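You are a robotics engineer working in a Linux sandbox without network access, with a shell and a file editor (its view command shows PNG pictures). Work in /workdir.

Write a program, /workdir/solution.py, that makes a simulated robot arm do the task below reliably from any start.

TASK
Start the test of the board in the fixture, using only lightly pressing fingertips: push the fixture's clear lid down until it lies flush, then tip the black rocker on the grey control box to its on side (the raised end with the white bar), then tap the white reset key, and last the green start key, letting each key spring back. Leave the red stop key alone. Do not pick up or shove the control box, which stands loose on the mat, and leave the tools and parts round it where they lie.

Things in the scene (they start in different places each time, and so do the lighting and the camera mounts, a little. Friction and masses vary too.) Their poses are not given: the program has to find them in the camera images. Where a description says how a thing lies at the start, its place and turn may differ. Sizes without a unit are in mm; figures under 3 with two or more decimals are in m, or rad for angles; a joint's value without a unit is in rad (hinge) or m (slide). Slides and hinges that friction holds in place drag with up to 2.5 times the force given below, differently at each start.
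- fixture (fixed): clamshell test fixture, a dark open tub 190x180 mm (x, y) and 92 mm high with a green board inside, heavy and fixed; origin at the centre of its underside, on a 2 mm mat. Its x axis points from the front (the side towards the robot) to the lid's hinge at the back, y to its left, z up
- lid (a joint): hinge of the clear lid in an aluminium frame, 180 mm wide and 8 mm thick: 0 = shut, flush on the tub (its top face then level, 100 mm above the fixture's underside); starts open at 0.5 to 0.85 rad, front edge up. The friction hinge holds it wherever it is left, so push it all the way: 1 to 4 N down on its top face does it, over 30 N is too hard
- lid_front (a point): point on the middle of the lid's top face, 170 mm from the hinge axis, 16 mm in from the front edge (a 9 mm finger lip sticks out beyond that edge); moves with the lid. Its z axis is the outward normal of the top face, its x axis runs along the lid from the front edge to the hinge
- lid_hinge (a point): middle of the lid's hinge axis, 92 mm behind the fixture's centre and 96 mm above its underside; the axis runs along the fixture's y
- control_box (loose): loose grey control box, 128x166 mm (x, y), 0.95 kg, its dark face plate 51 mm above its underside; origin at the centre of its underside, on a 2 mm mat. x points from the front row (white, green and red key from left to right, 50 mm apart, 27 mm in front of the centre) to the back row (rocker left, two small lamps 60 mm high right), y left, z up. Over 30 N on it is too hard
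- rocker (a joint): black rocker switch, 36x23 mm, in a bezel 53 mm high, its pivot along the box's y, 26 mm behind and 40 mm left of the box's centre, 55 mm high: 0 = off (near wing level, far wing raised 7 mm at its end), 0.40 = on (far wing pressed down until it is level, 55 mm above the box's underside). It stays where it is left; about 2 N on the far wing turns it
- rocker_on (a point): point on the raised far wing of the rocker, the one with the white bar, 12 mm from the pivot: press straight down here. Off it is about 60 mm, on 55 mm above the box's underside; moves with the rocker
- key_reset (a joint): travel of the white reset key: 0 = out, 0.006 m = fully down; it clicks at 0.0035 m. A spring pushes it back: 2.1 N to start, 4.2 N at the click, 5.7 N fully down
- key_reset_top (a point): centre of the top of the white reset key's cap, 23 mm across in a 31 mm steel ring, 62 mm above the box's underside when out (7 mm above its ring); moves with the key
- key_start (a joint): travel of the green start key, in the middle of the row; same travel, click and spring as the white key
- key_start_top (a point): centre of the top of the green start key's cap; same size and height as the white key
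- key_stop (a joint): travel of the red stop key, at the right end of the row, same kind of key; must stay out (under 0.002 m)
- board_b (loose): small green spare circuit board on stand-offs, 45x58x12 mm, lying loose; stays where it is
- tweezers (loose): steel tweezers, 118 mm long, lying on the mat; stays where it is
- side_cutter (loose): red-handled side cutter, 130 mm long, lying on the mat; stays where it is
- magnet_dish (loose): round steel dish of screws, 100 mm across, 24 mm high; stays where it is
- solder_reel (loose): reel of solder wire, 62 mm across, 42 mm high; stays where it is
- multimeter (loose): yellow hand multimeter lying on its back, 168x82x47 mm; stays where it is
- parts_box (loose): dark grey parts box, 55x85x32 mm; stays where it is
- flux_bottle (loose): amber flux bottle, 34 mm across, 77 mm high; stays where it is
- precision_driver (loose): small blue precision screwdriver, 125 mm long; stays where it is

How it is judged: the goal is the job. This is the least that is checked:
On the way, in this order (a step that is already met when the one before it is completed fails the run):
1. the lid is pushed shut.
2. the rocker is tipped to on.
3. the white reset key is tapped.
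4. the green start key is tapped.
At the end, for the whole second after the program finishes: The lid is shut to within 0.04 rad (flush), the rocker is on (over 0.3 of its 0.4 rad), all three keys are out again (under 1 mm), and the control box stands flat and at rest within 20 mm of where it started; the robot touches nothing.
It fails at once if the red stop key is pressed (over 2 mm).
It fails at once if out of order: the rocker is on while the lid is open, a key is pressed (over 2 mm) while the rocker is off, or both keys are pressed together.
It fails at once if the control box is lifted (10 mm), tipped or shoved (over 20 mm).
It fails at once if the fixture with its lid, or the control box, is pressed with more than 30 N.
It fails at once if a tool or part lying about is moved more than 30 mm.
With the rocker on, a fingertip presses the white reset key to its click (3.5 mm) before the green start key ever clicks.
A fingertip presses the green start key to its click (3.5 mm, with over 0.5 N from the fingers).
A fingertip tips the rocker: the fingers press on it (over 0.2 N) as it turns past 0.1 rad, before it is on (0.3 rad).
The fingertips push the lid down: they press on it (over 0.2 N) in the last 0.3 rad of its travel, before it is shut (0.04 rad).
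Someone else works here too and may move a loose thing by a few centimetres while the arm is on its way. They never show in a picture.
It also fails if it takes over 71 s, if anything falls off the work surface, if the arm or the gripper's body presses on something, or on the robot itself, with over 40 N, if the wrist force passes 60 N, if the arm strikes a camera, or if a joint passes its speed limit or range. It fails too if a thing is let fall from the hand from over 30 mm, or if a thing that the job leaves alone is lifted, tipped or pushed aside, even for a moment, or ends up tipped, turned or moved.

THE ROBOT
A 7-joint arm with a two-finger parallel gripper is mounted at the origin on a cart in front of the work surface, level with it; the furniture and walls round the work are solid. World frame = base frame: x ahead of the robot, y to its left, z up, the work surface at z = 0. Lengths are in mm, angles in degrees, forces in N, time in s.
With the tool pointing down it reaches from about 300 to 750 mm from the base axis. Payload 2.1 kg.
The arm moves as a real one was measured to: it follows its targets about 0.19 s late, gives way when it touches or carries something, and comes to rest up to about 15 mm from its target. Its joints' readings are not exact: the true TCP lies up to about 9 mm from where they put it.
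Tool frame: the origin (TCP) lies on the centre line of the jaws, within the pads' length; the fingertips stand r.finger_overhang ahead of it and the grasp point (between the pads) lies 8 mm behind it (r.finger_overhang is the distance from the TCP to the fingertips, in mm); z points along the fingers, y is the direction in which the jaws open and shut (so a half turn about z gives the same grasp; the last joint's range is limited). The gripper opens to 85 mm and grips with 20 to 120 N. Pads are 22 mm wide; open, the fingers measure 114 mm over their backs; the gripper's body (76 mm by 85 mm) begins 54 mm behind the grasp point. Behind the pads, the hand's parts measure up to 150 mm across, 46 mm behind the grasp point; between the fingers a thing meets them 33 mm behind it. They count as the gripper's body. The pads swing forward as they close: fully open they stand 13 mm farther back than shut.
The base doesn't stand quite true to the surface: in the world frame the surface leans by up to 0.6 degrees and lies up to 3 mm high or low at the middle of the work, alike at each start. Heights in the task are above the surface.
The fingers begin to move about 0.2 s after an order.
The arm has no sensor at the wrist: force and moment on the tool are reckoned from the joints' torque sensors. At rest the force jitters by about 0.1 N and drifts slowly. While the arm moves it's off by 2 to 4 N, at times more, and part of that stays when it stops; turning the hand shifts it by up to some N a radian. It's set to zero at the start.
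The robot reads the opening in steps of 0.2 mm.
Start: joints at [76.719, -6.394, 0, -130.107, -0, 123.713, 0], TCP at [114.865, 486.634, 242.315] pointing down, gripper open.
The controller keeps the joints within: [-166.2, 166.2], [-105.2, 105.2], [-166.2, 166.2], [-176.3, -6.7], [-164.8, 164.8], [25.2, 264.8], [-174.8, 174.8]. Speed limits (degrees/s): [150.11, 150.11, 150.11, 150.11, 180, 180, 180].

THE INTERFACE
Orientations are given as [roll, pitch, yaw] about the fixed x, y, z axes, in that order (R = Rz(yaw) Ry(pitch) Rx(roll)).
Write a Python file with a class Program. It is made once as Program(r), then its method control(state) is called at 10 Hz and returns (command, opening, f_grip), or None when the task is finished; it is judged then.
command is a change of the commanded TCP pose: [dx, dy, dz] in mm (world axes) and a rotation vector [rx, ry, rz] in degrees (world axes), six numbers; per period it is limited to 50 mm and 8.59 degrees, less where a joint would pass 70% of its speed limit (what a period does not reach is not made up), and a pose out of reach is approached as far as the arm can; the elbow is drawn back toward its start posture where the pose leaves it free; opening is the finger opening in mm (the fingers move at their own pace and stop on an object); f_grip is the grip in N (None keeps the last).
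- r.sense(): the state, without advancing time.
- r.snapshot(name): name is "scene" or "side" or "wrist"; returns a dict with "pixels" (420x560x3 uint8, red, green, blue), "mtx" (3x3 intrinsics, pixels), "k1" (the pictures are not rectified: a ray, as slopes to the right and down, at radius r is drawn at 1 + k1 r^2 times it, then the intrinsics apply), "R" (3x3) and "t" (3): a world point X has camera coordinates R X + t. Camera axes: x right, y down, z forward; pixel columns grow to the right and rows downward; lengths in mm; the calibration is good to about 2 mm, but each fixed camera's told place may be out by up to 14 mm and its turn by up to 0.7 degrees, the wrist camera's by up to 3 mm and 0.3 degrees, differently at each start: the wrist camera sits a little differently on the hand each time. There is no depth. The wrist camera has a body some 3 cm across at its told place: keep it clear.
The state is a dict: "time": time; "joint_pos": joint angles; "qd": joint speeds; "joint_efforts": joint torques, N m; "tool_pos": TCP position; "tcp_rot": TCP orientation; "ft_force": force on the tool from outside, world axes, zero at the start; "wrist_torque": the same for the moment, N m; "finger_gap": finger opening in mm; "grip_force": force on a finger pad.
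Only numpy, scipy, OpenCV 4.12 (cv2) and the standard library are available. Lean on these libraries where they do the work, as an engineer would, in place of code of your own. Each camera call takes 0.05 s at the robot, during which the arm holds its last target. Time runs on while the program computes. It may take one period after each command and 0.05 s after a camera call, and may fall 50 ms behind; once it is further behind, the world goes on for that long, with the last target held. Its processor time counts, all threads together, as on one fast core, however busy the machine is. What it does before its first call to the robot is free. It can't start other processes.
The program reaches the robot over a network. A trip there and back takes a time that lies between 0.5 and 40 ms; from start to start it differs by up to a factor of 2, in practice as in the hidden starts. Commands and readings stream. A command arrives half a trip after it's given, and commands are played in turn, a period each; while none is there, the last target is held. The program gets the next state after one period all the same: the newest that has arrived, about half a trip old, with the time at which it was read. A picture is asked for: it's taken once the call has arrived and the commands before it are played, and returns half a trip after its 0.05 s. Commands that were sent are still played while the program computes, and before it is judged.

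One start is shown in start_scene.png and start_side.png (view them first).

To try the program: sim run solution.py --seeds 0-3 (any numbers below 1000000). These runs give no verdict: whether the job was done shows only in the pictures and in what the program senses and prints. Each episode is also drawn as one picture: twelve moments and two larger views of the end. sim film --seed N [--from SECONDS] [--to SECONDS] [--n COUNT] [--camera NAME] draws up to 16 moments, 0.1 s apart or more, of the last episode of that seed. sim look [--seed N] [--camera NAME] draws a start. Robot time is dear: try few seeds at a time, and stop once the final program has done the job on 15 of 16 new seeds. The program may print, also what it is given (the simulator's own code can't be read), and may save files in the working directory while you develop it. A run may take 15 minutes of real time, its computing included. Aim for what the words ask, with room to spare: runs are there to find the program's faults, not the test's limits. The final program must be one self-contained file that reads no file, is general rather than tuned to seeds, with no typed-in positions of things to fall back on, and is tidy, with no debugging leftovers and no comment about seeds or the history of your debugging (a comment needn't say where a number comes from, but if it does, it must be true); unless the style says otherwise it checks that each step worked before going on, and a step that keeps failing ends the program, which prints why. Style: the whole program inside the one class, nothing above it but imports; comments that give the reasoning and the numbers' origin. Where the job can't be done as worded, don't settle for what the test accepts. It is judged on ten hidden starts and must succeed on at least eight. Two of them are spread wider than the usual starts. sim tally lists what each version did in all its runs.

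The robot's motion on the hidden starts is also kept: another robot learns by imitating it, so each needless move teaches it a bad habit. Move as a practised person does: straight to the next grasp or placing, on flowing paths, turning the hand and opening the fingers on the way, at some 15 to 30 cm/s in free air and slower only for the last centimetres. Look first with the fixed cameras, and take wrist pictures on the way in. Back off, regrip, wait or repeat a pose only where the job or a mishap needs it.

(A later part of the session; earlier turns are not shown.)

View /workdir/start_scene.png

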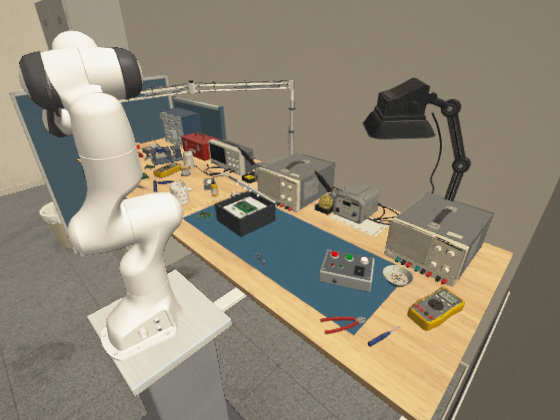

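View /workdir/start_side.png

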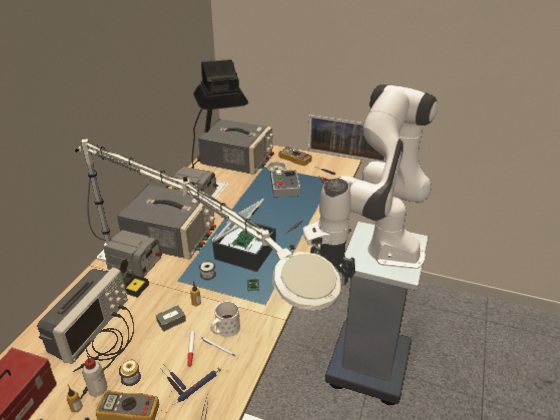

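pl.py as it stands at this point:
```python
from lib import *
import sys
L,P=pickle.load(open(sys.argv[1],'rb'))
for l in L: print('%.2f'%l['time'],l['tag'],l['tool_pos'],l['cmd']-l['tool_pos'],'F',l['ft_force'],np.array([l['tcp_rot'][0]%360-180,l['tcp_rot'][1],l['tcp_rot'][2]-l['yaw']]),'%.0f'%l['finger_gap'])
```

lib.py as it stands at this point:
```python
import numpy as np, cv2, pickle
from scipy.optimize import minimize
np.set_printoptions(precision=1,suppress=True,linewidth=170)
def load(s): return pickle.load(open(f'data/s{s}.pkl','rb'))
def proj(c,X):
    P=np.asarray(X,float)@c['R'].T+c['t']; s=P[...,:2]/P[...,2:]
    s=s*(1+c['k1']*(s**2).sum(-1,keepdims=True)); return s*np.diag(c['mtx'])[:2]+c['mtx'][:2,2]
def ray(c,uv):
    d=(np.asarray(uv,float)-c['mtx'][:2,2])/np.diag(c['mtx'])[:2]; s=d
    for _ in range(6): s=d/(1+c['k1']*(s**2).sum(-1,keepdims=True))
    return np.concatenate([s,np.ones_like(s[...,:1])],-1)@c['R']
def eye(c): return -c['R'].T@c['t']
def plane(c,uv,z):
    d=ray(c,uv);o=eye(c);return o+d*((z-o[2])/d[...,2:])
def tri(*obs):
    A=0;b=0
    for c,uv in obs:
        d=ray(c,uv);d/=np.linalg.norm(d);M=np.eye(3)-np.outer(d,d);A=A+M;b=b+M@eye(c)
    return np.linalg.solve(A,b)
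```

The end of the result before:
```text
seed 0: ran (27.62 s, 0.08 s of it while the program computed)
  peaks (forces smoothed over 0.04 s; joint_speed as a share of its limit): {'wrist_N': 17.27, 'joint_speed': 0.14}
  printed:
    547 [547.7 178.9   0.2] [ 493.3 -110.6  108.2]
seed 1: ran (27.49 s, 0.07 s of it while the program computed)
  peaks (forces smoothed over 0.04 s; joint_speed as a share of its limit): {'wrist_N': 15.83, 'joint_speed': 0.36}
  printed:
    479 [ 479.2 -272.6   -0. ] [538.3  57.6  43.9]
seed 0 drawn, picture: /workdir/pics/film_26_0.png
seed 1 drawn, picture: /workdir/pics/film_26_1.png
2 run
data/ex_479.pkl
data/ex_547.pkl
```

```bash
cd /workdir; python3 pl.py data/ex_547.pkl; cat > mont.py <<'E'
from lib import *
import sys
L,P=pickle.load(open(sys.argv[1],'rb'))
P=[p for p in P if p['name']=='wrist']
if len(sys.argv)>2: P=eval('P[%s]'%sys.argv[2])
ims=[]
for i,p in enumerate(P):
    im=p['pixels'][...,::-1].copy();cv2.putText(im,'%d %s %.1f z%.0f'%(i,p['tag'],p['st']['time'],p['st']['tool_pos'][2]),(5,20),0,.7,(0,255,255),2);ims.append(im)
while len(ims)%4: ims.append(0*im)
cv2.imwrite('mont.png',np.vstack([np.hstack(ims[i:i+4]) for i in range(0,len(ims),4)]))
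E
python3 mont.py data/ex_547.pkl 4:
```

View /workdir/mont.png

View /workdir/pics/film_26_0.png

```text
0.00 go [114.8 486.3 241.2] [ 1.3 -1.   0.2] F [0. 0. 0.] [-0.   0.1  0.2] 85
0.23 go [114.8 486.3 241.2] [ 5.3 -3.9  0.6] F [-0.  -0.1 -0. ] [-0.   0.1  0.9] 85
0.33 go [114.8 486.3 241.2] [11.5 -8.6  1.4] F [-0.2 -0.2  0. ] [0.  0.1 1.9] 85
0.49 go [117.  485.5 240.9] [ 17.8 -14.    2.7] F [-1.   0.2 -0.8] [0.  0.2 3. ] 65
0.59 go [120.5 484.1 240.3] [ 24.9 -20.4   4.6] F [-1.2  0.8 -1.5] [0.  0.2 4.2] 50
0.69 go [127.  481.3 239.4] [ 30.7 -26.8   7. ] F [-2.   1.1 -0.7] [0.1 0.4 5.4] 35
0.84 go [141.1 474.  239. ] [ 30.5 -29.9   9.1] F [-0.5  0.3 -0.2] [0.2 0.5 5.7] 11
0.94 go [150.5 468.4 239.8] [ 36.6 -35.7  10.1] F [-0.6 -0.  -0.5] [0.3 0.4 6.7] 0
1.04 go [161.7 461.1 241.1] [ 42.2 -40.9  10.8] F [-1.3  1.1 -0.3] [0.4 0.3 7.6] 0
1.20 go [183.3 446.7 244. ] [ 38.4 -39.6  10. ] F [ 1.   0.7 -0.8] [0.6 0.  7.2] 0
1.30 go [195.5 438.  245.8] [ 45.  -44.9  10.5] F [-1.1  0.6  0.1] [ 0.7 -0.1  8.3] 0
1.40 go [210.  427.5 247.4] [ 50.  -48.8  11.1] F [-0.3  2.  -1. ] [ 0.6 -0.2  9. ] 0
1.55 go [235.8 408.7 250.4] [ 44.2 -44.8  10.6] F [ 0.9  0.1 -0.9] [ 0.6 -0.2  8.4] 0
1.65 go [251.  397.1 252.4] [ 49.5 -48.4  11. ] F [ 1.7  1.1 -1.7] [ 0.6 -0.3  9.3] 0
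1.75 go [267.9 384.3 254.5] [ 53.1 -50.9  11.4] F [ 0.5  1.1 -1.5] [ 0.6 -0.3  9.8] 0
1.90 go [295.5 362.4 257. ] [ 46.1 -44.2  11.3] F [ 2.1 -1.3 -0.5] [ 0.6 -0.4  8.8] 0
2.00 go [310.6 349.3 258. ] [ 51.4 -46.2  12.7] F [ 0.4  0.2 -1.5] [ 0.7 -0.4  9.5] 0
2.10 go [326.9 335.2 259.3] [ 55.3 -47.   13.8] F [ 0.5 -0.4 -1.3] [ 0.7 -0.5  9.9] 0
2.26 go [354.  311.4 264.3] [ 47.6 -37.6  11.2] F [ 1.7 -1.3 -0.4] [ 0.9 -0.7  8.4] 0
2.36 go [367.7 299.3 267.7] [ 52.7 -39.5  10. ] F [ 1.  -1.  -1.5] [ 1.  -0.9  9. ] 0
2.46 go [382.9 286.9 271. ] [ 55.3 -40.3   8.8] F [ 1.6 -0.7 -0.7] [ 1.1 -1.   9.2] 0
2.61 go [408.8 266.5 274.8] [ 46.2 -32.3   7.1] F [ 3.  -2.2 -0.3] [ 1.  -1.1  7.8] 0
2.71 go [423.4 255.  276.1] [ 47.  -32.3   7.6] F [ 2.3 -1.6 -1.4] [ 0.8 -1.1  8. ] 0
2.81 go [438.5 243.6 277.6] [ 45.9 -31.1   7.8] F [ 1.8 -2.1 -1.1] [ 0.5 -1.2  7.9] 0
2.97 go [462.4 224.7 280.2] [ 34.3 -21.4   6.7] F [ 3.2 -1.9 -0.5] [-0.  -1.2  6.4] 0
3.07 go [473.7 216.  281.2] [ 33.6 -20.5   6.9] F [ 3.9 -2.2 -0.8] [-0.2 -1.2  6.3] 0
3.17 go [484.7 208.  282.6] [ 31.1 -18.9   6.6] F [ 3.2 -2.  -0.9] [-0.3 -1.2  5.8] 0
3.32 go [500.6 196.2 284.6] [ 21.5 -11.7   5.3] F [ 2.5 -2.7 -0.2] [-0.4 -1.2  4.3] 0
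3.42 go [508.5 190.5 285.2] [17.5 -8.9  5.1] F [ 2.1 -2.6 -0.9] [-0.4 -1.1  3.7] 0
3.52 go [515.4 185.5 285.8] [11.9 -4.9  4.7] F [ 2.3 -2.  -0.6] [-0.4 -1.1  2.7] 0
3.67 go [523.7 179.3 286.5] [3.6 1.4 4. ] F [ 2.7 -2.9 -0.5] [-0.4 -1.1  1.5] 0
3.77 go [526.7 177.2 286.6] [0.7 3.4 3.9] F [ 2.8 -3.  -0.8] [-0.5 -1.   1.1] 0
3.87 go [527.9 176.9 286.6] [-0.6  3.8  3.9] F [ 2.5 -3.4 -0.5] [-0.5 -1.   0.9] 0
3.97 go [528.1 177.4 286.6] [-0.8  3.2  3.9] F [ 2.2 -3.1 -0.4] [-0.5 -1.   0.9] 0
4.07 go [528.  178.1 286.8] [-0.6  2.5  3.7] F [ 2.2 -2.4 -0.2] [-0.5 -1.   0.8] 0
4.17 go [527.9 178.4 286.8] [-0.5  2.2  3.7] F [ 2.5 -2.5 -0.3] [-0.5 -1.   0.8] 0
4.27 go [527.9 178.4 286.9] [-0.5  2.2  3.6] F [ 2.7 -2.6 -0.4] [-0.5 -1.   0.8] 0
4.37 go [527.9 178.3 286.8] [-0.6  2.4  3.7] F [ 2.5 -2.7 -0.8] [-0.5 -1.   0.8] 0
4.47 down [527.9 178.2 286.8] [0.7 2.4 1.1] F [ 2.6 -2.7 -0.8] [-0.5 -1.   0.8] 0
4.62 down [527.9 178.1 286.8] [ 4.1  2.5 -5.7] F [ 2.4 -2.8 -0.6] [-0.5 -1.   0.8] 0
4.72 down [528.  178.  286.4] [  8.9   2.6 -14.9] F [ 2.4 -2.6 -0.1] [-0.5 -0.9  0.8] 0
4.83 down [527.9 177.5 284.1] [ 14.4   3.1 -23.6] F [ 2.7 -2.9  0.1] [-0.6 -0.7  0.7] 0
4.92 down [528.1 176.6 278.8] [ 19.7   4.  -29.3] F [ 3.  -2.2  0. ] [-0.6 -0.2  0.5] 0
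5.03 down [530.6 176.1 270.5] [ 22.1   4.6 -30.6] F [ 2.4 -3.3  0.9] [-0.7  0.2  0.2] 0
5.12 down [535.1 175.9 259.7] [ 20.9   4.7 -26.6] F [ 2.7 -3.5 -0.1] [-0.8  0.3 -0.1] 0
5.22 down [540.2 175.9 248. ] [ 17.1   4.7 -17.5] F [ 3.4 -3.1  0.7] [-0.9  0.4 -0.3] 0
5.33 arc [544.9 175.9 237.3] [12.4  4.7 -6.8] F [ 2.8 -2.4 -2. ] [-1.   0.6 -0.4] 0
5.47 arc [549.6 175.8 227.3] [ 1.6  3.7 -2. ] F [ 3.  -3.3 -0.5] [-1.2  0.8 -0.5] 0
5.58 arc [551.  175.9 225.6] [-5.5  2.6 -5.7] F [ 3.4 -3.4 -0.5] [-1.2  0.8 -0.5] 0
5.67 arc [551.1 176.4 225.4] [-11.1   1.2 -11.3] F [ 3.1 -3.7  0. ] [-1.1  0.8 -0.5] 0
5.78 arc [550.3 177.  223.2] [-15.3  -0.3 -15.1] F [ 3.1 -3.   0.2] [-1.1  0.8 -0.4] 0
5.88 arc [547.6 177.2 217.5] [-17.5  -1.3 -15.7] F [ 4.3 -3.   0.1] [-1.   0.8 -0.3] 0
5.97 arc [543.8 176.9 209.8] [-18.2  -1.8 -14.6] F [ 3.6 -3.1  0.8] [-1.   1.  -0.2] 0
6.08 arc [539.8 176.5 202.4] [-18.3  -2.1 -14. ] F [ 3.5 -2.4  2.7] [-1.   1.  -0.1] 0
6.17 arc [536.3 175.9 198.2] [-18.7  -2.2 -16.9] F [ 4.5 -2.9  3.2] [-0.9  0.9 -0.1] 0
6.28 arc [532.8 175.3 194.2] [-18.5  -2.2 -20.1] F [ 4.4 -2.8  2.9] [-0.7  0.7 -0.1] 0
6.38 arc [528.4 174.5 188.8] [-17.2  -1.9 -22. ] F [ 4.6 -3.1  3.7] [-0.6  0.6  0. ] 0
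6.47 arc [523.7 173.7 182. ] [-15.1  -1.6 -22.8] F [ 2.9 -3.   4.1] [-0.6  0.7  0.1] 0
6.58 arc [519.1 172.9 174.5] [-12.7  -1.1 -23. ] F [ 3.1 -2.8  3.2] [-0.6  0.8  0.1] 0
6.67 arc [515.2 172.2 167.3] [-10.6  -0.8 -23.5] F [ 3.1 -2.2  2.7] [-0.6  0.7  0.2] 0
6.78 arc [512.  171.7 160.7] [ -8.9  -0.5 -24.8] F [ 3.5 -2.6  2.1] [-0.5  0.6  0.2] 0
6.88 arc [509.5 171.2 154.7] [ -7.4  -0.2 -26.7] F [ 3.9 -1.7  2.3] [-0.5  0.3  0.3] -0
6.97 seat [507.3 170.9 148.3] [ -5.1   0.2 -21.8] F [ 3.5 -2.3  2.9] [-0.4  0.2  0.3] -0
7.08 seat [505.3 170.5 141. ] [ -3.1   0.5 -16.1] F [ 3.7 -2.3  2.7] [-0.5  0.2  0.4] -0
7.17 seat [503.8 170.3 134.6] [ -1.7   0.7 -11.1] F [ 3.9 -2.2  2.4] [-0.5  0.3  0.4] -0
7.28 seat [503.1 170.1 130.6] [-1.   0.9 -8.6] F [ 4.5 -2.5  1.5] [-0.5  0.4  0.4] -0
7.38 seat [502.8 170.1 128.6] [-0.7  0.9 -8.2] F [ 3.7 -3.3  1.9] [-0.5  0.4  0.4] -0
7.47 seat [502.7 170.1 127.7] [-0.5  0.9 -8.7] F [ 4.2 -3.6  1.6] [-0.5  0.5  0.4] -0
7.58 seat [502.6 170.  126.9] [-0.4  1.  -9.4] F [ 4.2 -2.8  2. ] [-0.5  0.4  0.4] -0
7.67 seat [502.4 170.  125.8] [-0.3  1.  -9.8] F [ 4.1 -2.4  2. ] [-0.5  0.4  0.4] -0
7.78 seat [502.3 170.  124.4] [ -0.1   1.  -10. ] F [ 4.3 -1.9  1.8] [-0.5  0.4  0.4] -0
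7.88 seat [502.1 170.  122.9] [ 0.1  1.1 -9.9] F [ 4.1 -2.5  2.6] [-0.5  0.5  0.4] -0
7.97 seat [501.9 169.9 121.2] [ 0.2  1.1 -9.7] F [ 3.5 -3.1  2.3] [-0.5  0.5  0.4] -0
8.07 seat [501.8 169.9 119.6] [ 0.4  1.1 -9.6] F [ 3.8 -2.4  2.4] [-0.5  0.5  0.4] -0
8.18 seat [501.7 169.9 118. ] [ 0.5  1.1 -9.5] F [ 3.3 -2.7  2.5] [-0.4  0.5  0.4] -0
8.28 seat [501.5 169.9 116.5] [ 0.6  1.2 -9.5] F [ 2.6 -3.1  3.1] [-0.4  0.6  0.4] -0
8.38 seat [501.5 169.8 114.9] [ 0.7  1.2 -9.5] F [ 2.4 -3.7  3.1] [-0.4  0.6  0.4] -0
8.47 seat [501.4 169.8 113.5] [ 0.8  1.2 -9.5] F [ 2.7 -3.5  3.1] [-0.4  0.6  0.4] -0
8.57 seat [501.4 169.8 112.1] [ 0.8  1.2 -9.7] F [ 1.9 -3.2  5.8] [-0.4  0.6  0.4] -0
8.68 seat [501.4 169.8 112.1] [  0.8   1.2 -11.1] F [ 0.1 -4.1  7.8] [-0.4  0.6  0.4] 0
8.78 seat [501.4 169.8 112. ] [  0.8   1.2 -12.6] F [ 0.4 -4.1  8.2] [-0.4  0.6  0.4] 0
8.88 seat [501.4 169.8 112. ] [  0.8   1.2 -14. ] F [ 0.3 -4.   8.3] [-0.4  0.6  0.4] 0
8.97 seat [501.3 169.8 112. ] [  0.8   1.2 -15.5] F [ 0.1 -4.3  9.3] [-0.3  0.6  0.4] 0
9.07 seat [501.3 169.8 112. ] [  0.8   1.2 -17. ] F [-0.6 -4.6 10.6] [-0.3  0.6  0.4] 0
9.18 seat [501.3 169.8 111.9] [  0.8   1.2 -18.5] F [-1.1 -4.7 12. ] [-0.3  0.6  0.4] 0
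9.28 seat [501.3 169.8 111.9] [  0.8   1.2 -19.9] F [-1.6 -4.9 13.5] [-0.3  0.6  0.4] 0
9.38 seat [501.3 169.8 111.9] [  0.8   1.2 -19.9] F [-1.9 -5.  14.6] [-0.3  0.6  0.4] 0
9.47 seat [501.3 169.8 111.8] [  0.8   1.2 -19.8] F [-2.3 -5.3 15.6] [-0.3  0.6  0.4] 0
9.57 seat [501.3 169.8 111.8] [  0.8   1.2 -19.8] F [-2.5 -5.3 15.7] [-0.3  0.6  0.4] 0
9.68 seat [501.3 169.8 111.8] [  0.8   1.2 -19.8] F [-2.6 -5.6 15.9] [-0.2  0.6  0.4] 0
9.78 seat [501.3 169.8 111.8] [  0.8   1.2 -19.8] F [-2.6 -5.7 16.1] [-0.2  0.6  0.4] 0
9.88 seat [501.3 169.8 111.8] [  0.8   1.2 -19.8] F [-2.5 -5.7 16.2] [-0.2  0.6  0.4] 0
9.97 seat [501.3 169.8 111.8] [  0.8   1.2 -19.8] F [-2.6 -5.8 16.5] [-0.2  0.6  0.3] 0
10.07 seat [501.3 169.8 111.8] [  0.8   1.2 -19.8] F [-2.7 -5.8 16.6] [-0.2  0.6  0.3] 0
10.18 up [501.3 169.8 111.8] [  0.8   1.2 -17.2] F [-2.6 -5.8 16.8] [-0.2  0.6  0.3] 0
10.43 up [501.3 169.8 111.8] [  0.8   1.2 -10.4] F [-2.5 -5.9 16.3] [-0.2  0.6  0.3] 0
10.53 up [501.3 169.8 111.9] [ 0.8  1.2 -0.9] F [-2.1 -5.6 14.2] [-0.2  0.6  0.3] 0
10.63 up [501.4 169.8 112. ] [ 0.7  1.2 10. ] F [-1.  -5.4 10.1] [-0.2  0.6  0.3] 0
10.73 up [501.5 169.8 112.2] [ 0.7  1.2 20.8] F [ 0.3 -4.9  4.6] [-0.1  0.5  0.3] 0
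10.83 up [501.7 170.  112.7] [ 0.4  1.  29.9] F [ 2.8 -3.6  0.5] [-0.1  0.5  0.3] 0
10.93 up [503.3 170.9 115.8] [-1.2  0.1 33.6] F [ 2.6 -3.1 -2.3] [-0.1  0.1  0.4] 0
11.03 up [505.1 172.  122.9] [-3.  -0.9 29.1] F [ 3.  -3.1 -1.8] [ 0.  -0.2  0.4] 0
11.13 box [506.  172.5 132.2] [-4.3 -3.4 20.1] F [ 2.5 -3.4 -0.7] [ 0.1 -0.4  0.3] 0
11.29 box [506.3 172.7 144. ] [-5.8 -8.9  9.3] F [ 1.9 -3.5 -0.9] [ 0.2 -0.7  0.1] 0
11.39 box [506.1 172.3 147. ] [ -7.6 -16.8   7.9] F [ 2.5 -2.6 -0.7] [ 0.3 -0.7 -0.2] 0
11.54 box [506.5 169.4 147.4] [-10.5 -25.    9.6] F [ 3.3 -2.1 -0.6] [ 0.2 -0.6 -0.8] 0
11.64 box [506.7 165.8 147.3] [-13.9 -34.8  12.2] F [ 2.7 -1.8  0.1] [ 0.2 -0.5 -1.5] 0
11.74 box [506.1 159.3 147.5] [-16.8 -43.6  14.9] F [ 3.6 -2.8 -0.6] [ 0.2 -0.4 -1.9] 0
11.89 box [503.9 143.5 149.7] [-18.4 -44.6  15.8] F [ 4.4 -2.7 -0.6] [ 0.2 -0.3 -2.1] 0
11.99 box [501.9 132.  152.2] [-20.6 -51.2  16.7] F [ 3.5 -2.3 -1.2] [ 0.2 -0.3 -2.3] 0
12.09 box [499.1 118.2 155. ] [-22.2 -56.1  17.4] F [ 3.5 -1.8 -0.1] [ 0.2 -0.3 -2.5] 0
12.25 box [493.9  92.5 160.3] [-21.4 -49.5  15.7] F [ 2.4 -1.9 -0. ] [ 0.3 -0.3 -2.5] 0
12.35 box [490.5  78.4 163.4] [-22.5 -54.6  16.2] F [ 2.8 -1.6  0.5] [ 0.3 -0.3 -2.7] 0
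12.45 box [486.7  62.6 166.4] [-23.  -57.6  16.7] F [ 3.1 -1.7 -0.7] [ 0.3 -0.3 -2.7] 0
12.60 box [480.8  35.7 171.4] [-21.3 -48.6  15.1] F [ 3.5 -2.5 -0.3] [ 0.2 -0.3 -2.6] 0
12.70 box [477.   20.3 174.6] [-21.4 -50.1  15.1] F [ 3.5 -1.9 -0.3] [ 0.2 -0.3 -2.7] 0
12.80 box [473.1   4.4 177.7] [-21.  -49.5  14.8] F [ 4.1 -1.4 -0.9] [ 0.2 -0.3 -2.6] 0
12.96 box [467.  -21.3 182.6] [-18.1 -37.2  12.4] F [ 3.4 -3.4 -0.2] [ 0.2 -0.4 -2.3] 0
13.06 box [463.8 -33.3 185.2] [-17.4 -36.2  11.8] F [ 4.  -1.8  0.2] [ 0.2 -0.4 -2.3] 0
13.16 box [460.7 -45.1 187.6] [-16.3 -32.8  11.1] F [ 3.4 -1.5 -0.5] [ 0.2 -0.4 -2. ] 0
13.31 box [456.6 -62.2 190.8] [-13.4 -21.    8.8] F [ 2.2 -3.  -0.5] [ 0.2 -0.4 -1.7] 0
13.41 box [454.5 -70.1 192.4] [-11.8 -14.9   7.6] F [ 1.8 -1.3 -0.1] [ 0.2 -0.5 -1.5] 0
13.51 box [452.9 -76.1 193.7] [-10.2  -8.9   6.3] F [ 2.6 -1.6  0. ] [ 0.2 -0.5 -1.2] 0
13.61 box [451.9 -80.4 194.5] [-9.1 -4.7  5.5] F [ 3.4 -2.6 -0.2] [ 0.2 -0.5 -1.1] 0
13.71 box [451.2 -82.9 194.8] [-8.5 -2.2  5.2] F [ 3.4 -2.9 -0.7] [ 0.2 -0.5 -1. ] 0
13.81 box [450.9 -83.9 194.8] [-8.2 -1.2  5.2] F [ 3.7 -2.3 -0.5] [ 0.2 -0.5 -1. ] 0
13.91 box [450.7 -84.1 194.7] [-8.  -1.   5.3] F [ 3.4 -1.9 -0.2] [ 0.2 -0.5 -0.9] 0
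14.01 box [450.7 -83.9 194.7] [-7.9 -1.2  5.3] F [ 3.2 -1.7 -0.3] [ 0.1 -0.5 -0.9] 0
14.11 box [450.6 -83.8 194.7] [-7.9 -1.2  2.3] F [ 3.  -1.6 -0.2] [ 0.  -0.4 -0.8] 0
14.26 box [450.5 -84.1 194.8] [-7.8 -1.  -5.1] F [ 2.9 -1.6 -0.1] [-0.  -0.4 -0.8] 0
14.36 box [449.9 -84.2 194.3] [ -7.2  -0.9 -14.3] F [ 3.3 -1.9  0.1] [-0.  -0.3 -0.8] 0
14.46 box [447.7 -84.1 192.3] [ -5.   -1.  -21.9] F [ 3.5 -3.1  0. ] [ 0.  -0.1 -0.7] 0
14.56 box [444.  -83.8 188.2] [ -1.3  -1.3 -25.2] F [ 2.4 -3.  -0.3] [ 0.2  0.4 -0.7] 0
14.66 box [441.8 -83.7 181.5] [  0.9  -1.4 -21.5] F [ 3.5 -2.2 -0.4] [ 0.2  0.5 -0.6] 0
14.76 box [440.6 -83.9 173. ] [  2.1  -1.2 -13. ] F [ 3.1 -2.7 -0.6] [ 0.1  0.6 -0.6] 0
14.86 box [439.9 -84.2 165.2] [ 2.9 -0.9 -5.2] F [ 2.8 -2.8  0. ] [ 0.1  0.9 -0.5] 0
14.96 box [439.8 -84.5 160.4] [ 3.  -0.6 -0.4] F [ 3.  -2.1 -0.4] [ 0.   1.1 -0.5] 0
15.06 box [439.9 -84.7 158.8] [ 2.8 -0.4  1.2] F [ 2.6 -2.5  0. ] [-0.   1.1 -0.5] 0
15.16 box [440.1 -84.8 158.8] [ 2.7 -0.3  1.2] F [ 2.1 -2.7  0.2] [-0.   1.1 -0.5] 0
15.26 box [440.1 -85.  158.9] [ 2.7 -0.1  1.1] F [ 2.3 -2.8  0.6] [-0.1  1.1 -0.4] 0
15.36 box [440.1 -85.1 158.9] [ 2.7  0.  -1.1] F [ 2.4 -2.9  0.4] [-0.1  1.1 -0.4] 0
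15.52 box [440.1 -85.3 159. ] [ 2.7  0.2 -6.7] F [ 2.1 -3.   0.2] [-0.2  1.1 -0.4] 0
15.62 box [440.3 -85.4 159. ] [  2.4   0.3 -14. ] F [ 2.9 -3.   0.4] [-0.2  1.1 -0.4] 0
15.72 box [440.8 -85.4 158. ] [  2.    0.3 -20.2] F [ 3.7 -2.   0.7] [-0.2  1.  -0.4] 0
15.82 box [440.9 -85.3 154.1] [  1.9   0.2 -21.9] F [ 2.5 -2.4  0.1] [-0.3  0.9 -0.4] 0
15.92 box [440.6 -85.2 147.7] [  2.2   0.1 -17.7] F [ 2.9 -1.3 -0. ] [-0.3  0.8 -0.4] 0
16.02 box [440.2 -85.1 140.2] [  2.6   0.  -10.2] F [ 2.8 -2.5  0.1] [-0.2  0.9 -0.4] 0
16.12 box [439.9 -85.1 133.9] [ 2.9  0.  -3.9] F [ 2.4 -2.2 -0.1] [-0.2  1.  -0.4] 0
16.22 box [439.9 -85.2 130.3] [ 2.9  0.1 -0.3] F [ 2.9 -2.5  0.1] [-0.2  1.2 -0.4] 0
16.32 box [440.  -85.2 129.2] [2.8 0.1 0.8] F [ 2.4 -2.5  0.6] [-0.2  1.2 -0.4] 0
16.42 box [440.1 -85.3 129.2] [2.7 0.2 0.8] F [ 2.3 -2.6  0.6] [-0.2  1.2 -0.4] 0
16.52 box [440.2 -85.3 129.2] [2.6 0.2 0.8] F [ 2.5 -2.4  0.5] [-0.2  1.1 -0.4] 0
16.62 box [440.2 -85.3 129.2] [ 2.6  0.2 -1.1] F [ 2.6 -2.4  0.5] [-0.2  1.1 -0.4] 0
16.77 box [440.2 -85.3 129.2] [ 2.6  0.2 -5.7] F [ 2.6 -2.4  0.3] [-0.2  1.1 -0.4] 0
16.87 box [440.4 -85.3 129.3] [  2.4   0.2 -11.8] F [ 2.8 -2.4  0.6] [-0.2  1.1 -0.4] 0
16.97 box [440.8 -85.3 128.6] [  1.9   0.2 -17.1] F [ 2.6 -3.2  0.5] [-0.2  1.  -0.4] 0
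17.07 box [441.  -85.3 125.5] [  1.8   0.2 -18.7] F [ 3.1 -2.2  1.4] [-0.3  0.9 -0.4] 0
17.17 box [440.7 -85.2 120.2] [  2.    0.1 -15.2] F [ 2.7 -2.6  0. ] [-0.3  0.9 -0.4] 0
17.27 box [440.3 -85.1 114. ] [ 2.4  0.  -9. ] F [ 3.2 -3.4 -0.7] [-0.2  0.9 -0.4] 0
17.37 box [440.1 -85.1 108.7] [ 2.7  0.  -3.7] F [ 3.3 -3.5 -0.3] [-0.2  1.  -0.4] 0
17.47 box [440.  -85.2 105.5] [ 2.8  0.1 -0.5] F [ 2.4 -4.5 -0.6] [-0.2  1.1 -0.4] 0
17.57 box [440.  -85.2 104.5] [2.8 0.1 0.5] F [ 2.3 -4.2 -1.4] [-0.1  1.2 -0.4] 0
17.67 box [440.1 -85.2 104.5] [2.7 0.1 0.5] F [ 1.9 -4.3 -1.2] [-0.2  1.1 -0.4] 0
17.77 box [440.2 -85.2 104.6] [2.6 0.1 0.4] F [ 1.8 -3.9 -1.3] [-0.2  1.1 -0.4] 0
17.87 creep [440.2 -85.2 104.6] [3.6 0.1 0.4] F [ 1.8 -3.8 -1.3] [-0.2  1.1 -0.4] 0
18.02 creep [440.2 -85.2 104.6] [4.6 0.1 0.4] F [ 2.  -3.8 -1.1] [-0.2  1.1 -0.4] 0
18.12 creep [440.2 -85.2 104.6] [5.5 0.1 0.4] F [ 2.1 -3.6 -1.2] [-0.2  1.1 -0.4] 0
18.23 creep [440.4 -85.1 104.6] [ 6.4 -0.   0.4] F [ 1.8 -3.9 -1.4] [-0.2  1.1 -0.4] 0
18.32 creep [440.6 -84.9 104.7] [ 7.2 -0.2  0.3] F [ 2.1 -4.2 -1.3] [-0.2  1.  -0.3] 0
18.43 creep [440.7 -84.7 104.7] [ 8.  -0.4  0.3] F [ 2.1 -4.2 -1. ] [-0.2  1.  -0.3] 0
18.52 creep [440.9 -84.5 104.8] [ 8.8 -0.6  0.2] F [ 2.3 -4.2 -0.5] [-0.2  1.  -0.3] 0
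18.62 creep [441.4 -84.4 105.1] [ 9.3 -0.7 -0.1] F [ 2.  -3.5 -1.1] [-0.2  0.9 -0.3] 0
18.73 creep [442.3 -84.4 105.5] [ 9.5 -0.7 -0.5] F [ 1.6 -3.4 -1.2] [-0.2  0.9 -0.3] 0
18.82 creep [443.2 -84.4 105.7] [ 9.5 -0.7 -0.7] F [ 1.9 -2.8 -1.1] [-0.3  0.8 -0.3] 0
18.93 creep [444.3 -84.5 105.7] [ 8.5 -0.6 -0.7] F [ 3.1 -3.6 -0.8] [-0.3  0.8 -0.3] 0
19.02 creep [445.3 -84.5 105.7] [ 7.4 -0.6 -0.7] F [ 3.1 -3.6 -0.8] [-0.3  0.8 -0.2] 0
19.12 creep [446.1 -84.5 105.5] [ 6.6 -0.6 -0.5] F [ 3.2 -3.1 -0.5] [-0.3  0.8 -0.2] 0
19.23 creep [446.5 -84.6 105.3] [ 6.3 -0.5 -0.3] F [ 3.1 -2.6 -0.6] [-0.3  0.8 -0.2] 0
19.32 creep [446.6 -84.6 105.2] [ 5.2 -0.5 -0.2] F [ 2.8 -2.6 -0.8] [-0.3  0.8 -0.2] 0
19.43 creep [446.6 -84.6 105.1] [ 4.2 -0.5 -0.1] F [ 2.7 -2.7 -0.9] [-0.3  0.8 -0.2] 0
19.52 creep [446.6 -84.7 105.1] [ 3.2 -0.4 -0.1] F [ 2.9 -2.6 -0.8] [-0.3  0.8 -0.2] 0
19.62 creep [446.6 -84.8 105.1] [ 2.2 -0.3 -0.1] F [ 3.1 -2.3 -0.6] [-0.3  0.8 -0.3] 0
19.73 creep [446.5 -85.  105.1] [ 1.2 -0.1 -0.1] F [ 3.  -2.3 -0.3] [-0.3  0.8 -0.3] 0
19.82 creep [446.5 -85.1 105.1] [ 0.3  0.  -0.1] F [ 2.9 -2.4 -0.4] [-0.3  0.8 -0.3] 0
19.93 creep [446.5 -85.3 105.1] [-0.7  0.2 -0.1] F [ 3.  -2.3 -0.2] [-0.3  0.8 -0.3] 0
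20.02 creep [446.4 -85.5 105.1] [-1.7  0.4 -0.1] F [ 3.1 -2.1 -0.2] [-0.3  0.8 -0.3] 0
20.12 creep [446.3 -85.6 105. ] [-2.5  0.5 -0. ] F [ 3.  -1.8 -0. ] [-0.3  0.8 -0.4] 0
20.23 creep [445.7 -85.7 104.7] [-3.   0.6  0.3] F [ 2.9 -2.1 -0.3] [-0.3  0.9 -0.4] 0
20.32 creep [444.9 -85.7 104.2] [-2.2  0.6  0.8] F [ 3.4 -2.4 -0.2] [-0.2  0.9 -0.4] 0
20.43 creep [444.1 -85.7 103.6] [-1.3  0.6  1.4] F [ 3.9 -3.1 -0.5] [-0.2  1.  -0.4] 0
20.52 creep [443.4 -85.7 103.2] [-0.7  0.6  1.8] F [ 4.4 -3.1 -0.5] [-0.1  1.1 -0.4] 0
20.62 creep [443.2 -85.7 103. ] [-0.4  0.6  2. ] F [ 4.5 -2.7 -0.6] [-0.1  1.1 -0.4] 0
20.73 creep [443.2 -85.7 103. ] [-0.4  1.6  2. ] F [ 4.5 -2.7 -0.5] [-0.1  1.1 -0.4] 0
20.82 creep [443.2 -85.7 103. ] [-0.4  2.6  2. ] F [ 4.5 -2.8 -0.4] [-0.1  1.1 -0.4] 0
20.93 creep [443.2 -85.4 103. ] [-0.5  3.3  2. ] F [ 3.9 -2.7 -1. ] [-0.1  1.1 -0.4] 0
21.02 creep [443.3 -84.8 103. ] [-0.5  3.7  2. ] F [ 3.9 -2.5 -0.4] [-0.1  1.1 -0.3] 0
21.12 creep [443.3 -83.9 102.9] [-0.6  3.8  2.1] F [ 3.4 -2.8 -0.4] [-0.1  1.1 -0.2] 0
21.23 creep [443.4 -83.  102.8] [-0.6  3.9  2.2] F [ 3.4 -2.7  0.6] [-0.1  1.1 -0.1] 0
21.32 creep [443.3 -82.1 102.7] [-0.6  4.   2.3] F [ 2.7 -2.2  0.2] [-0.1  1.1  0. ] 0
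21.43 creep [443.3 -81.3 102.6] [-0.6  4.2  2.4] F [ 3.5 -2.   0.1] [-0.1  1.1  0.1] 0
21.52 creep [443.3 -80.5 102.5] [-0.6  4.4  2.5] F [ 3.  -1.8 -0.5] [-0.   1.1  0.2] 0
21.62 creep [443.3 -79.7 102.4] [-0.6  4.6  2.6] F [ 3.3 -2.7 -1. ] [-0.   1.2  0.3] 0
21.73 creep [443.3 -78.8 102.3] [-0.6  3.7  2.7] F [ 3.2 -2.5 -1. ] [-0.   1.2  0.3] 0
21.82 creep [443.4 -78.  102.2] [-0.6  2.9  2.8] F [ 3.6 -2.  -0.6] [0.  1.2 0.4] 0
21.93 creep [443.3 -77.5 102.1] [-0.6  2.4  2.9] F [ 3.4 -2.4  0. ] [0.  1.2 0.5] 0
22.02 creep [443.3 -77.3 102.1] [-0.6  2.2  2.9] F [ 3.1 -2.4 -0.3] [0.  1.2 0.5] 0
22.12 creep [443.3 -77.3 102.1] [-0.6  1.2  2.9] F [ 3.1 -2.4 -0.2] [0.  1.2 0.5] 0
22.23 creep [443.3 -77.3 102.1] [-0.6  0.2  2.9] F [ 3.1 -2.4 -0.3] [0.  1.2 0.5] 0
22.32 creep [443.3 -77.3 102.1] [-0.6 -0.8  2.9] F [ 3.1 -2.3 -0.3] [0.  1.2 0.5] 0
22.43 creep [443.3 -77.3 102.1] [-0.6 -1.8  2.9] F [ 3.3 -2.2 -0.2] [0.  1.2 0.5] 0
22.52 creep [443.3 -77.6 102.1] [-0.5 -2.4  2.9] F [ 3.4 -2.2 -0.4] [0.  1.2 0.4] 0
22.62 creep [443.2 -78.3 102.1] [-0.4 -2.8  2.9] F [ 3.2 -2.4 -0.7] [0.  1.2 0.4] 0
22.73 creep [443.  -79.1 102.1] [-0.2 -3.   2.9] F [ 3.3 -2.6 -1.3] [0.  1.2 0.3] 0
22.82 creep [442.9 -79.9 102.1] [-0.1 -3.2  2.9] F [ 3.5 -1.4 -0.6] [0.  1.2 0.2] 0
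22.93 creep [442.7 -80.7 102.1] [ 0.  -3.4  2.9] F [ 3.3 -1.8 -0.5] [0.  1.2 0.1] 0
23.02 creep [442.6 -81.5 102.1] [ 0.2 -3.6  2.9] F [ 3.2 -2.6 -0.1] [ 0.   1.2 -0. ] 0
23.12 creep [442.4 -82.2 102.1] [ 0.3 -2.9  2.9] F [ 3.1 -2.8  0.1] [ 0.   1.2 -0.1] 0
23.23 creep [442.3 -83.  102.1] [ 0.5 -2.1  2.9] F [ 2.5 -1.9 -0.1] [ 0.   1.2 -0.2] 0
23.32 creep [442.2 -83.6 102.1] [ 0.6 -1.5  2.9] F [ 2.9 -1.8 -0.5] [ 0.   1.2 -0.3] 0
23.43 creep [442.2 -83.8 102.1] [ 0.6 -1.3  2.9] F [ 2.8 -1.8 -0.4] [ 0.   1.2 -0.3] 0
23.52 creep [442.2 -83.8 102.1] [ 0.6 -1.3  3.9] F [ 2.8 -1.7 -0.4] [ 0.   1.2 -0.3] 0
23.62 creep [442.2 -83.8 102.1] [ 0.6 -1.3  4.9] F [ 2.8 -1.9 -0.5] [ 0.   1.2 -0.3] 0
23.73 creep [442.2 -83.8 102.1] [ 0.6 -1.3  5.9] F [ 2.7 -1.9 -0.4] [ 0.   1.2 -0.3] 0
23.82 creep [442.2 -83.8 102.1] [ 0.6 -1.3  6.9] F [ 2.8 -1.8 -0.4] [ 0.   1.2 -0.3] 0
23.93 creep [442.2 -83.8 102.1] [ 0.6 -1.2  7.9] F [ 2.8 -1.9 -0.5] [ 0.   1.2 -0.4] 0
24.02 creep [442.3 -83.9 102.4] [ 0.5 -1.2  8.6] F [ 3.  -1.9 -1. ] [ 0.   1.1 -0.4] 0
24.12 creep [442.6 -84.  103. ] [ 0.2 -1.1  9. ] F [ 3.3 -2.1 -1.2] [-0.   1.1 -0.4] 0
24.23 creep [443.  -84.1 103.9] [-0.3 -1.   9.1] F [ 3.9 -2.6 -0.7] [-0.1  1.  -0.4] 0
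24.32 creep [443.5 -84.3 104.9] [-0.8 -0.8  9.1] F [ 3.3 -3.1 -0.2] [-0.1  0.9 -0.4] 0
24.43 creep [444.  -84.4 105.9] [-1.3 -0.7  9.1] F [ 3.1 -3.3 -0. ] [-0.2  0.7 -0.4] 0
24.52 creep [444.5 -84.5 106.9] [-1.7 -0.6  8.1] F [ 2.2 -2.3 -0.6] [-0.2  0.6 -0.4] 0
24.62 creep [444.9 -84.6 107.8] [-2.2 -0.5  7.2] F [ 2.8 -1.9 -0.5] [-0.3  0.5 -0.4] 0
24.73 creep [445.3 -84.7 108.5] [-2.5 -0.4  6.5] F [ 1.5 -1.8 -0.2] [-0.3  0.5 -0.4] 0
24.82 creep [445.4 -84.7 108.8] [-2.7 -0.4  6.2] F [ 1.7 -1.6 -0.5] [-0.4  0.4 -0.4] 0
24.93 creep [445.4 -84.8 108.8] [-2.7 -0.3  5.2] F [ 1.6 -1.6 -0.5] [-0.4  0.4 -0.4] 0
25.02 creep [445.4 -84.8 108.8] [-2.7 -0.3  4.2] F [ 1.8 -1.8 -0.6] [-0.4  0.4 -0.4] 0
25.12 creep [445.4 -84.8 108.8] [-2.7 -0.3  3.2] F [ 1.8 -1.8 -0.6] [-0.4  0.4 -0.4] 0
25.23 creep [445.4 -84.9 108.8] [-2.6 -0.2  2.2] F [ 1.7 -1.7 -0.7] [-0.4  0.4 -0.4] 0
25.32 creep [445.4 -84.9 108.8] [-2.6 -0.2  1.2] F [ 1.7 -1.6 -0.6] [-0.4  0.4 -0.4] 0
25.43 creep [445.4 -84.9 108.8] [-2.6 -0.2  0.2] F [ 1.9 -1.7 -0.7] [-0.4  0.4 -0.4] 0
25.52 creep [445.2 -84.9 108.7] [-2.4 -0.2 -0.7] F [ 1.7 -1.7 -0.2] [-0.4  0.4 -0.4] 0
25.62 creep [444.8 -84.8 108.4] [-2.  -0.3 -1.4] F [ 2.2 -2.1 -0.1] [-0.3  0.5 -0.4] 0
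25.73 creep [444.2 -84.8 108. ] [-1.4 -0.3 -2. ] F [ 2.3 -2.2  0.6] [-0.3  0.5 -0.4] 0
25.82 creep [443.6 -84.7 107.6] [-0.8 -0.4 -2.6] F [ 2.5 -2.3  0.6] [-0.3  0.6 -0.4] 0
25.93 creep [443.  -84.6 107.2] [-0.3 -0.5 -2.2] F [ 2.7 -2.4  0.6] [-0.2  0.6 -0.4] 0
26.02 creep [442.5 -84.5 106.8] [ 0.3 -0.6 -1.8] F [ 3.1 -2.2  1.2] [-0.2  0.7 -0.4] 0
26.12 creep [442.1 -84.4 106.4] [ 0.6 -0.7 -1.4] F [ 3.3 -2.5  1.1] [-0.2  0.7 -0.4] 0
26.23 creep [442.  -84.4 106.2] [ 0.8 -0.7 -1.2] F [ 3.1 -2.8  0.8] [-0.2  0.8 -0.4] 0
```

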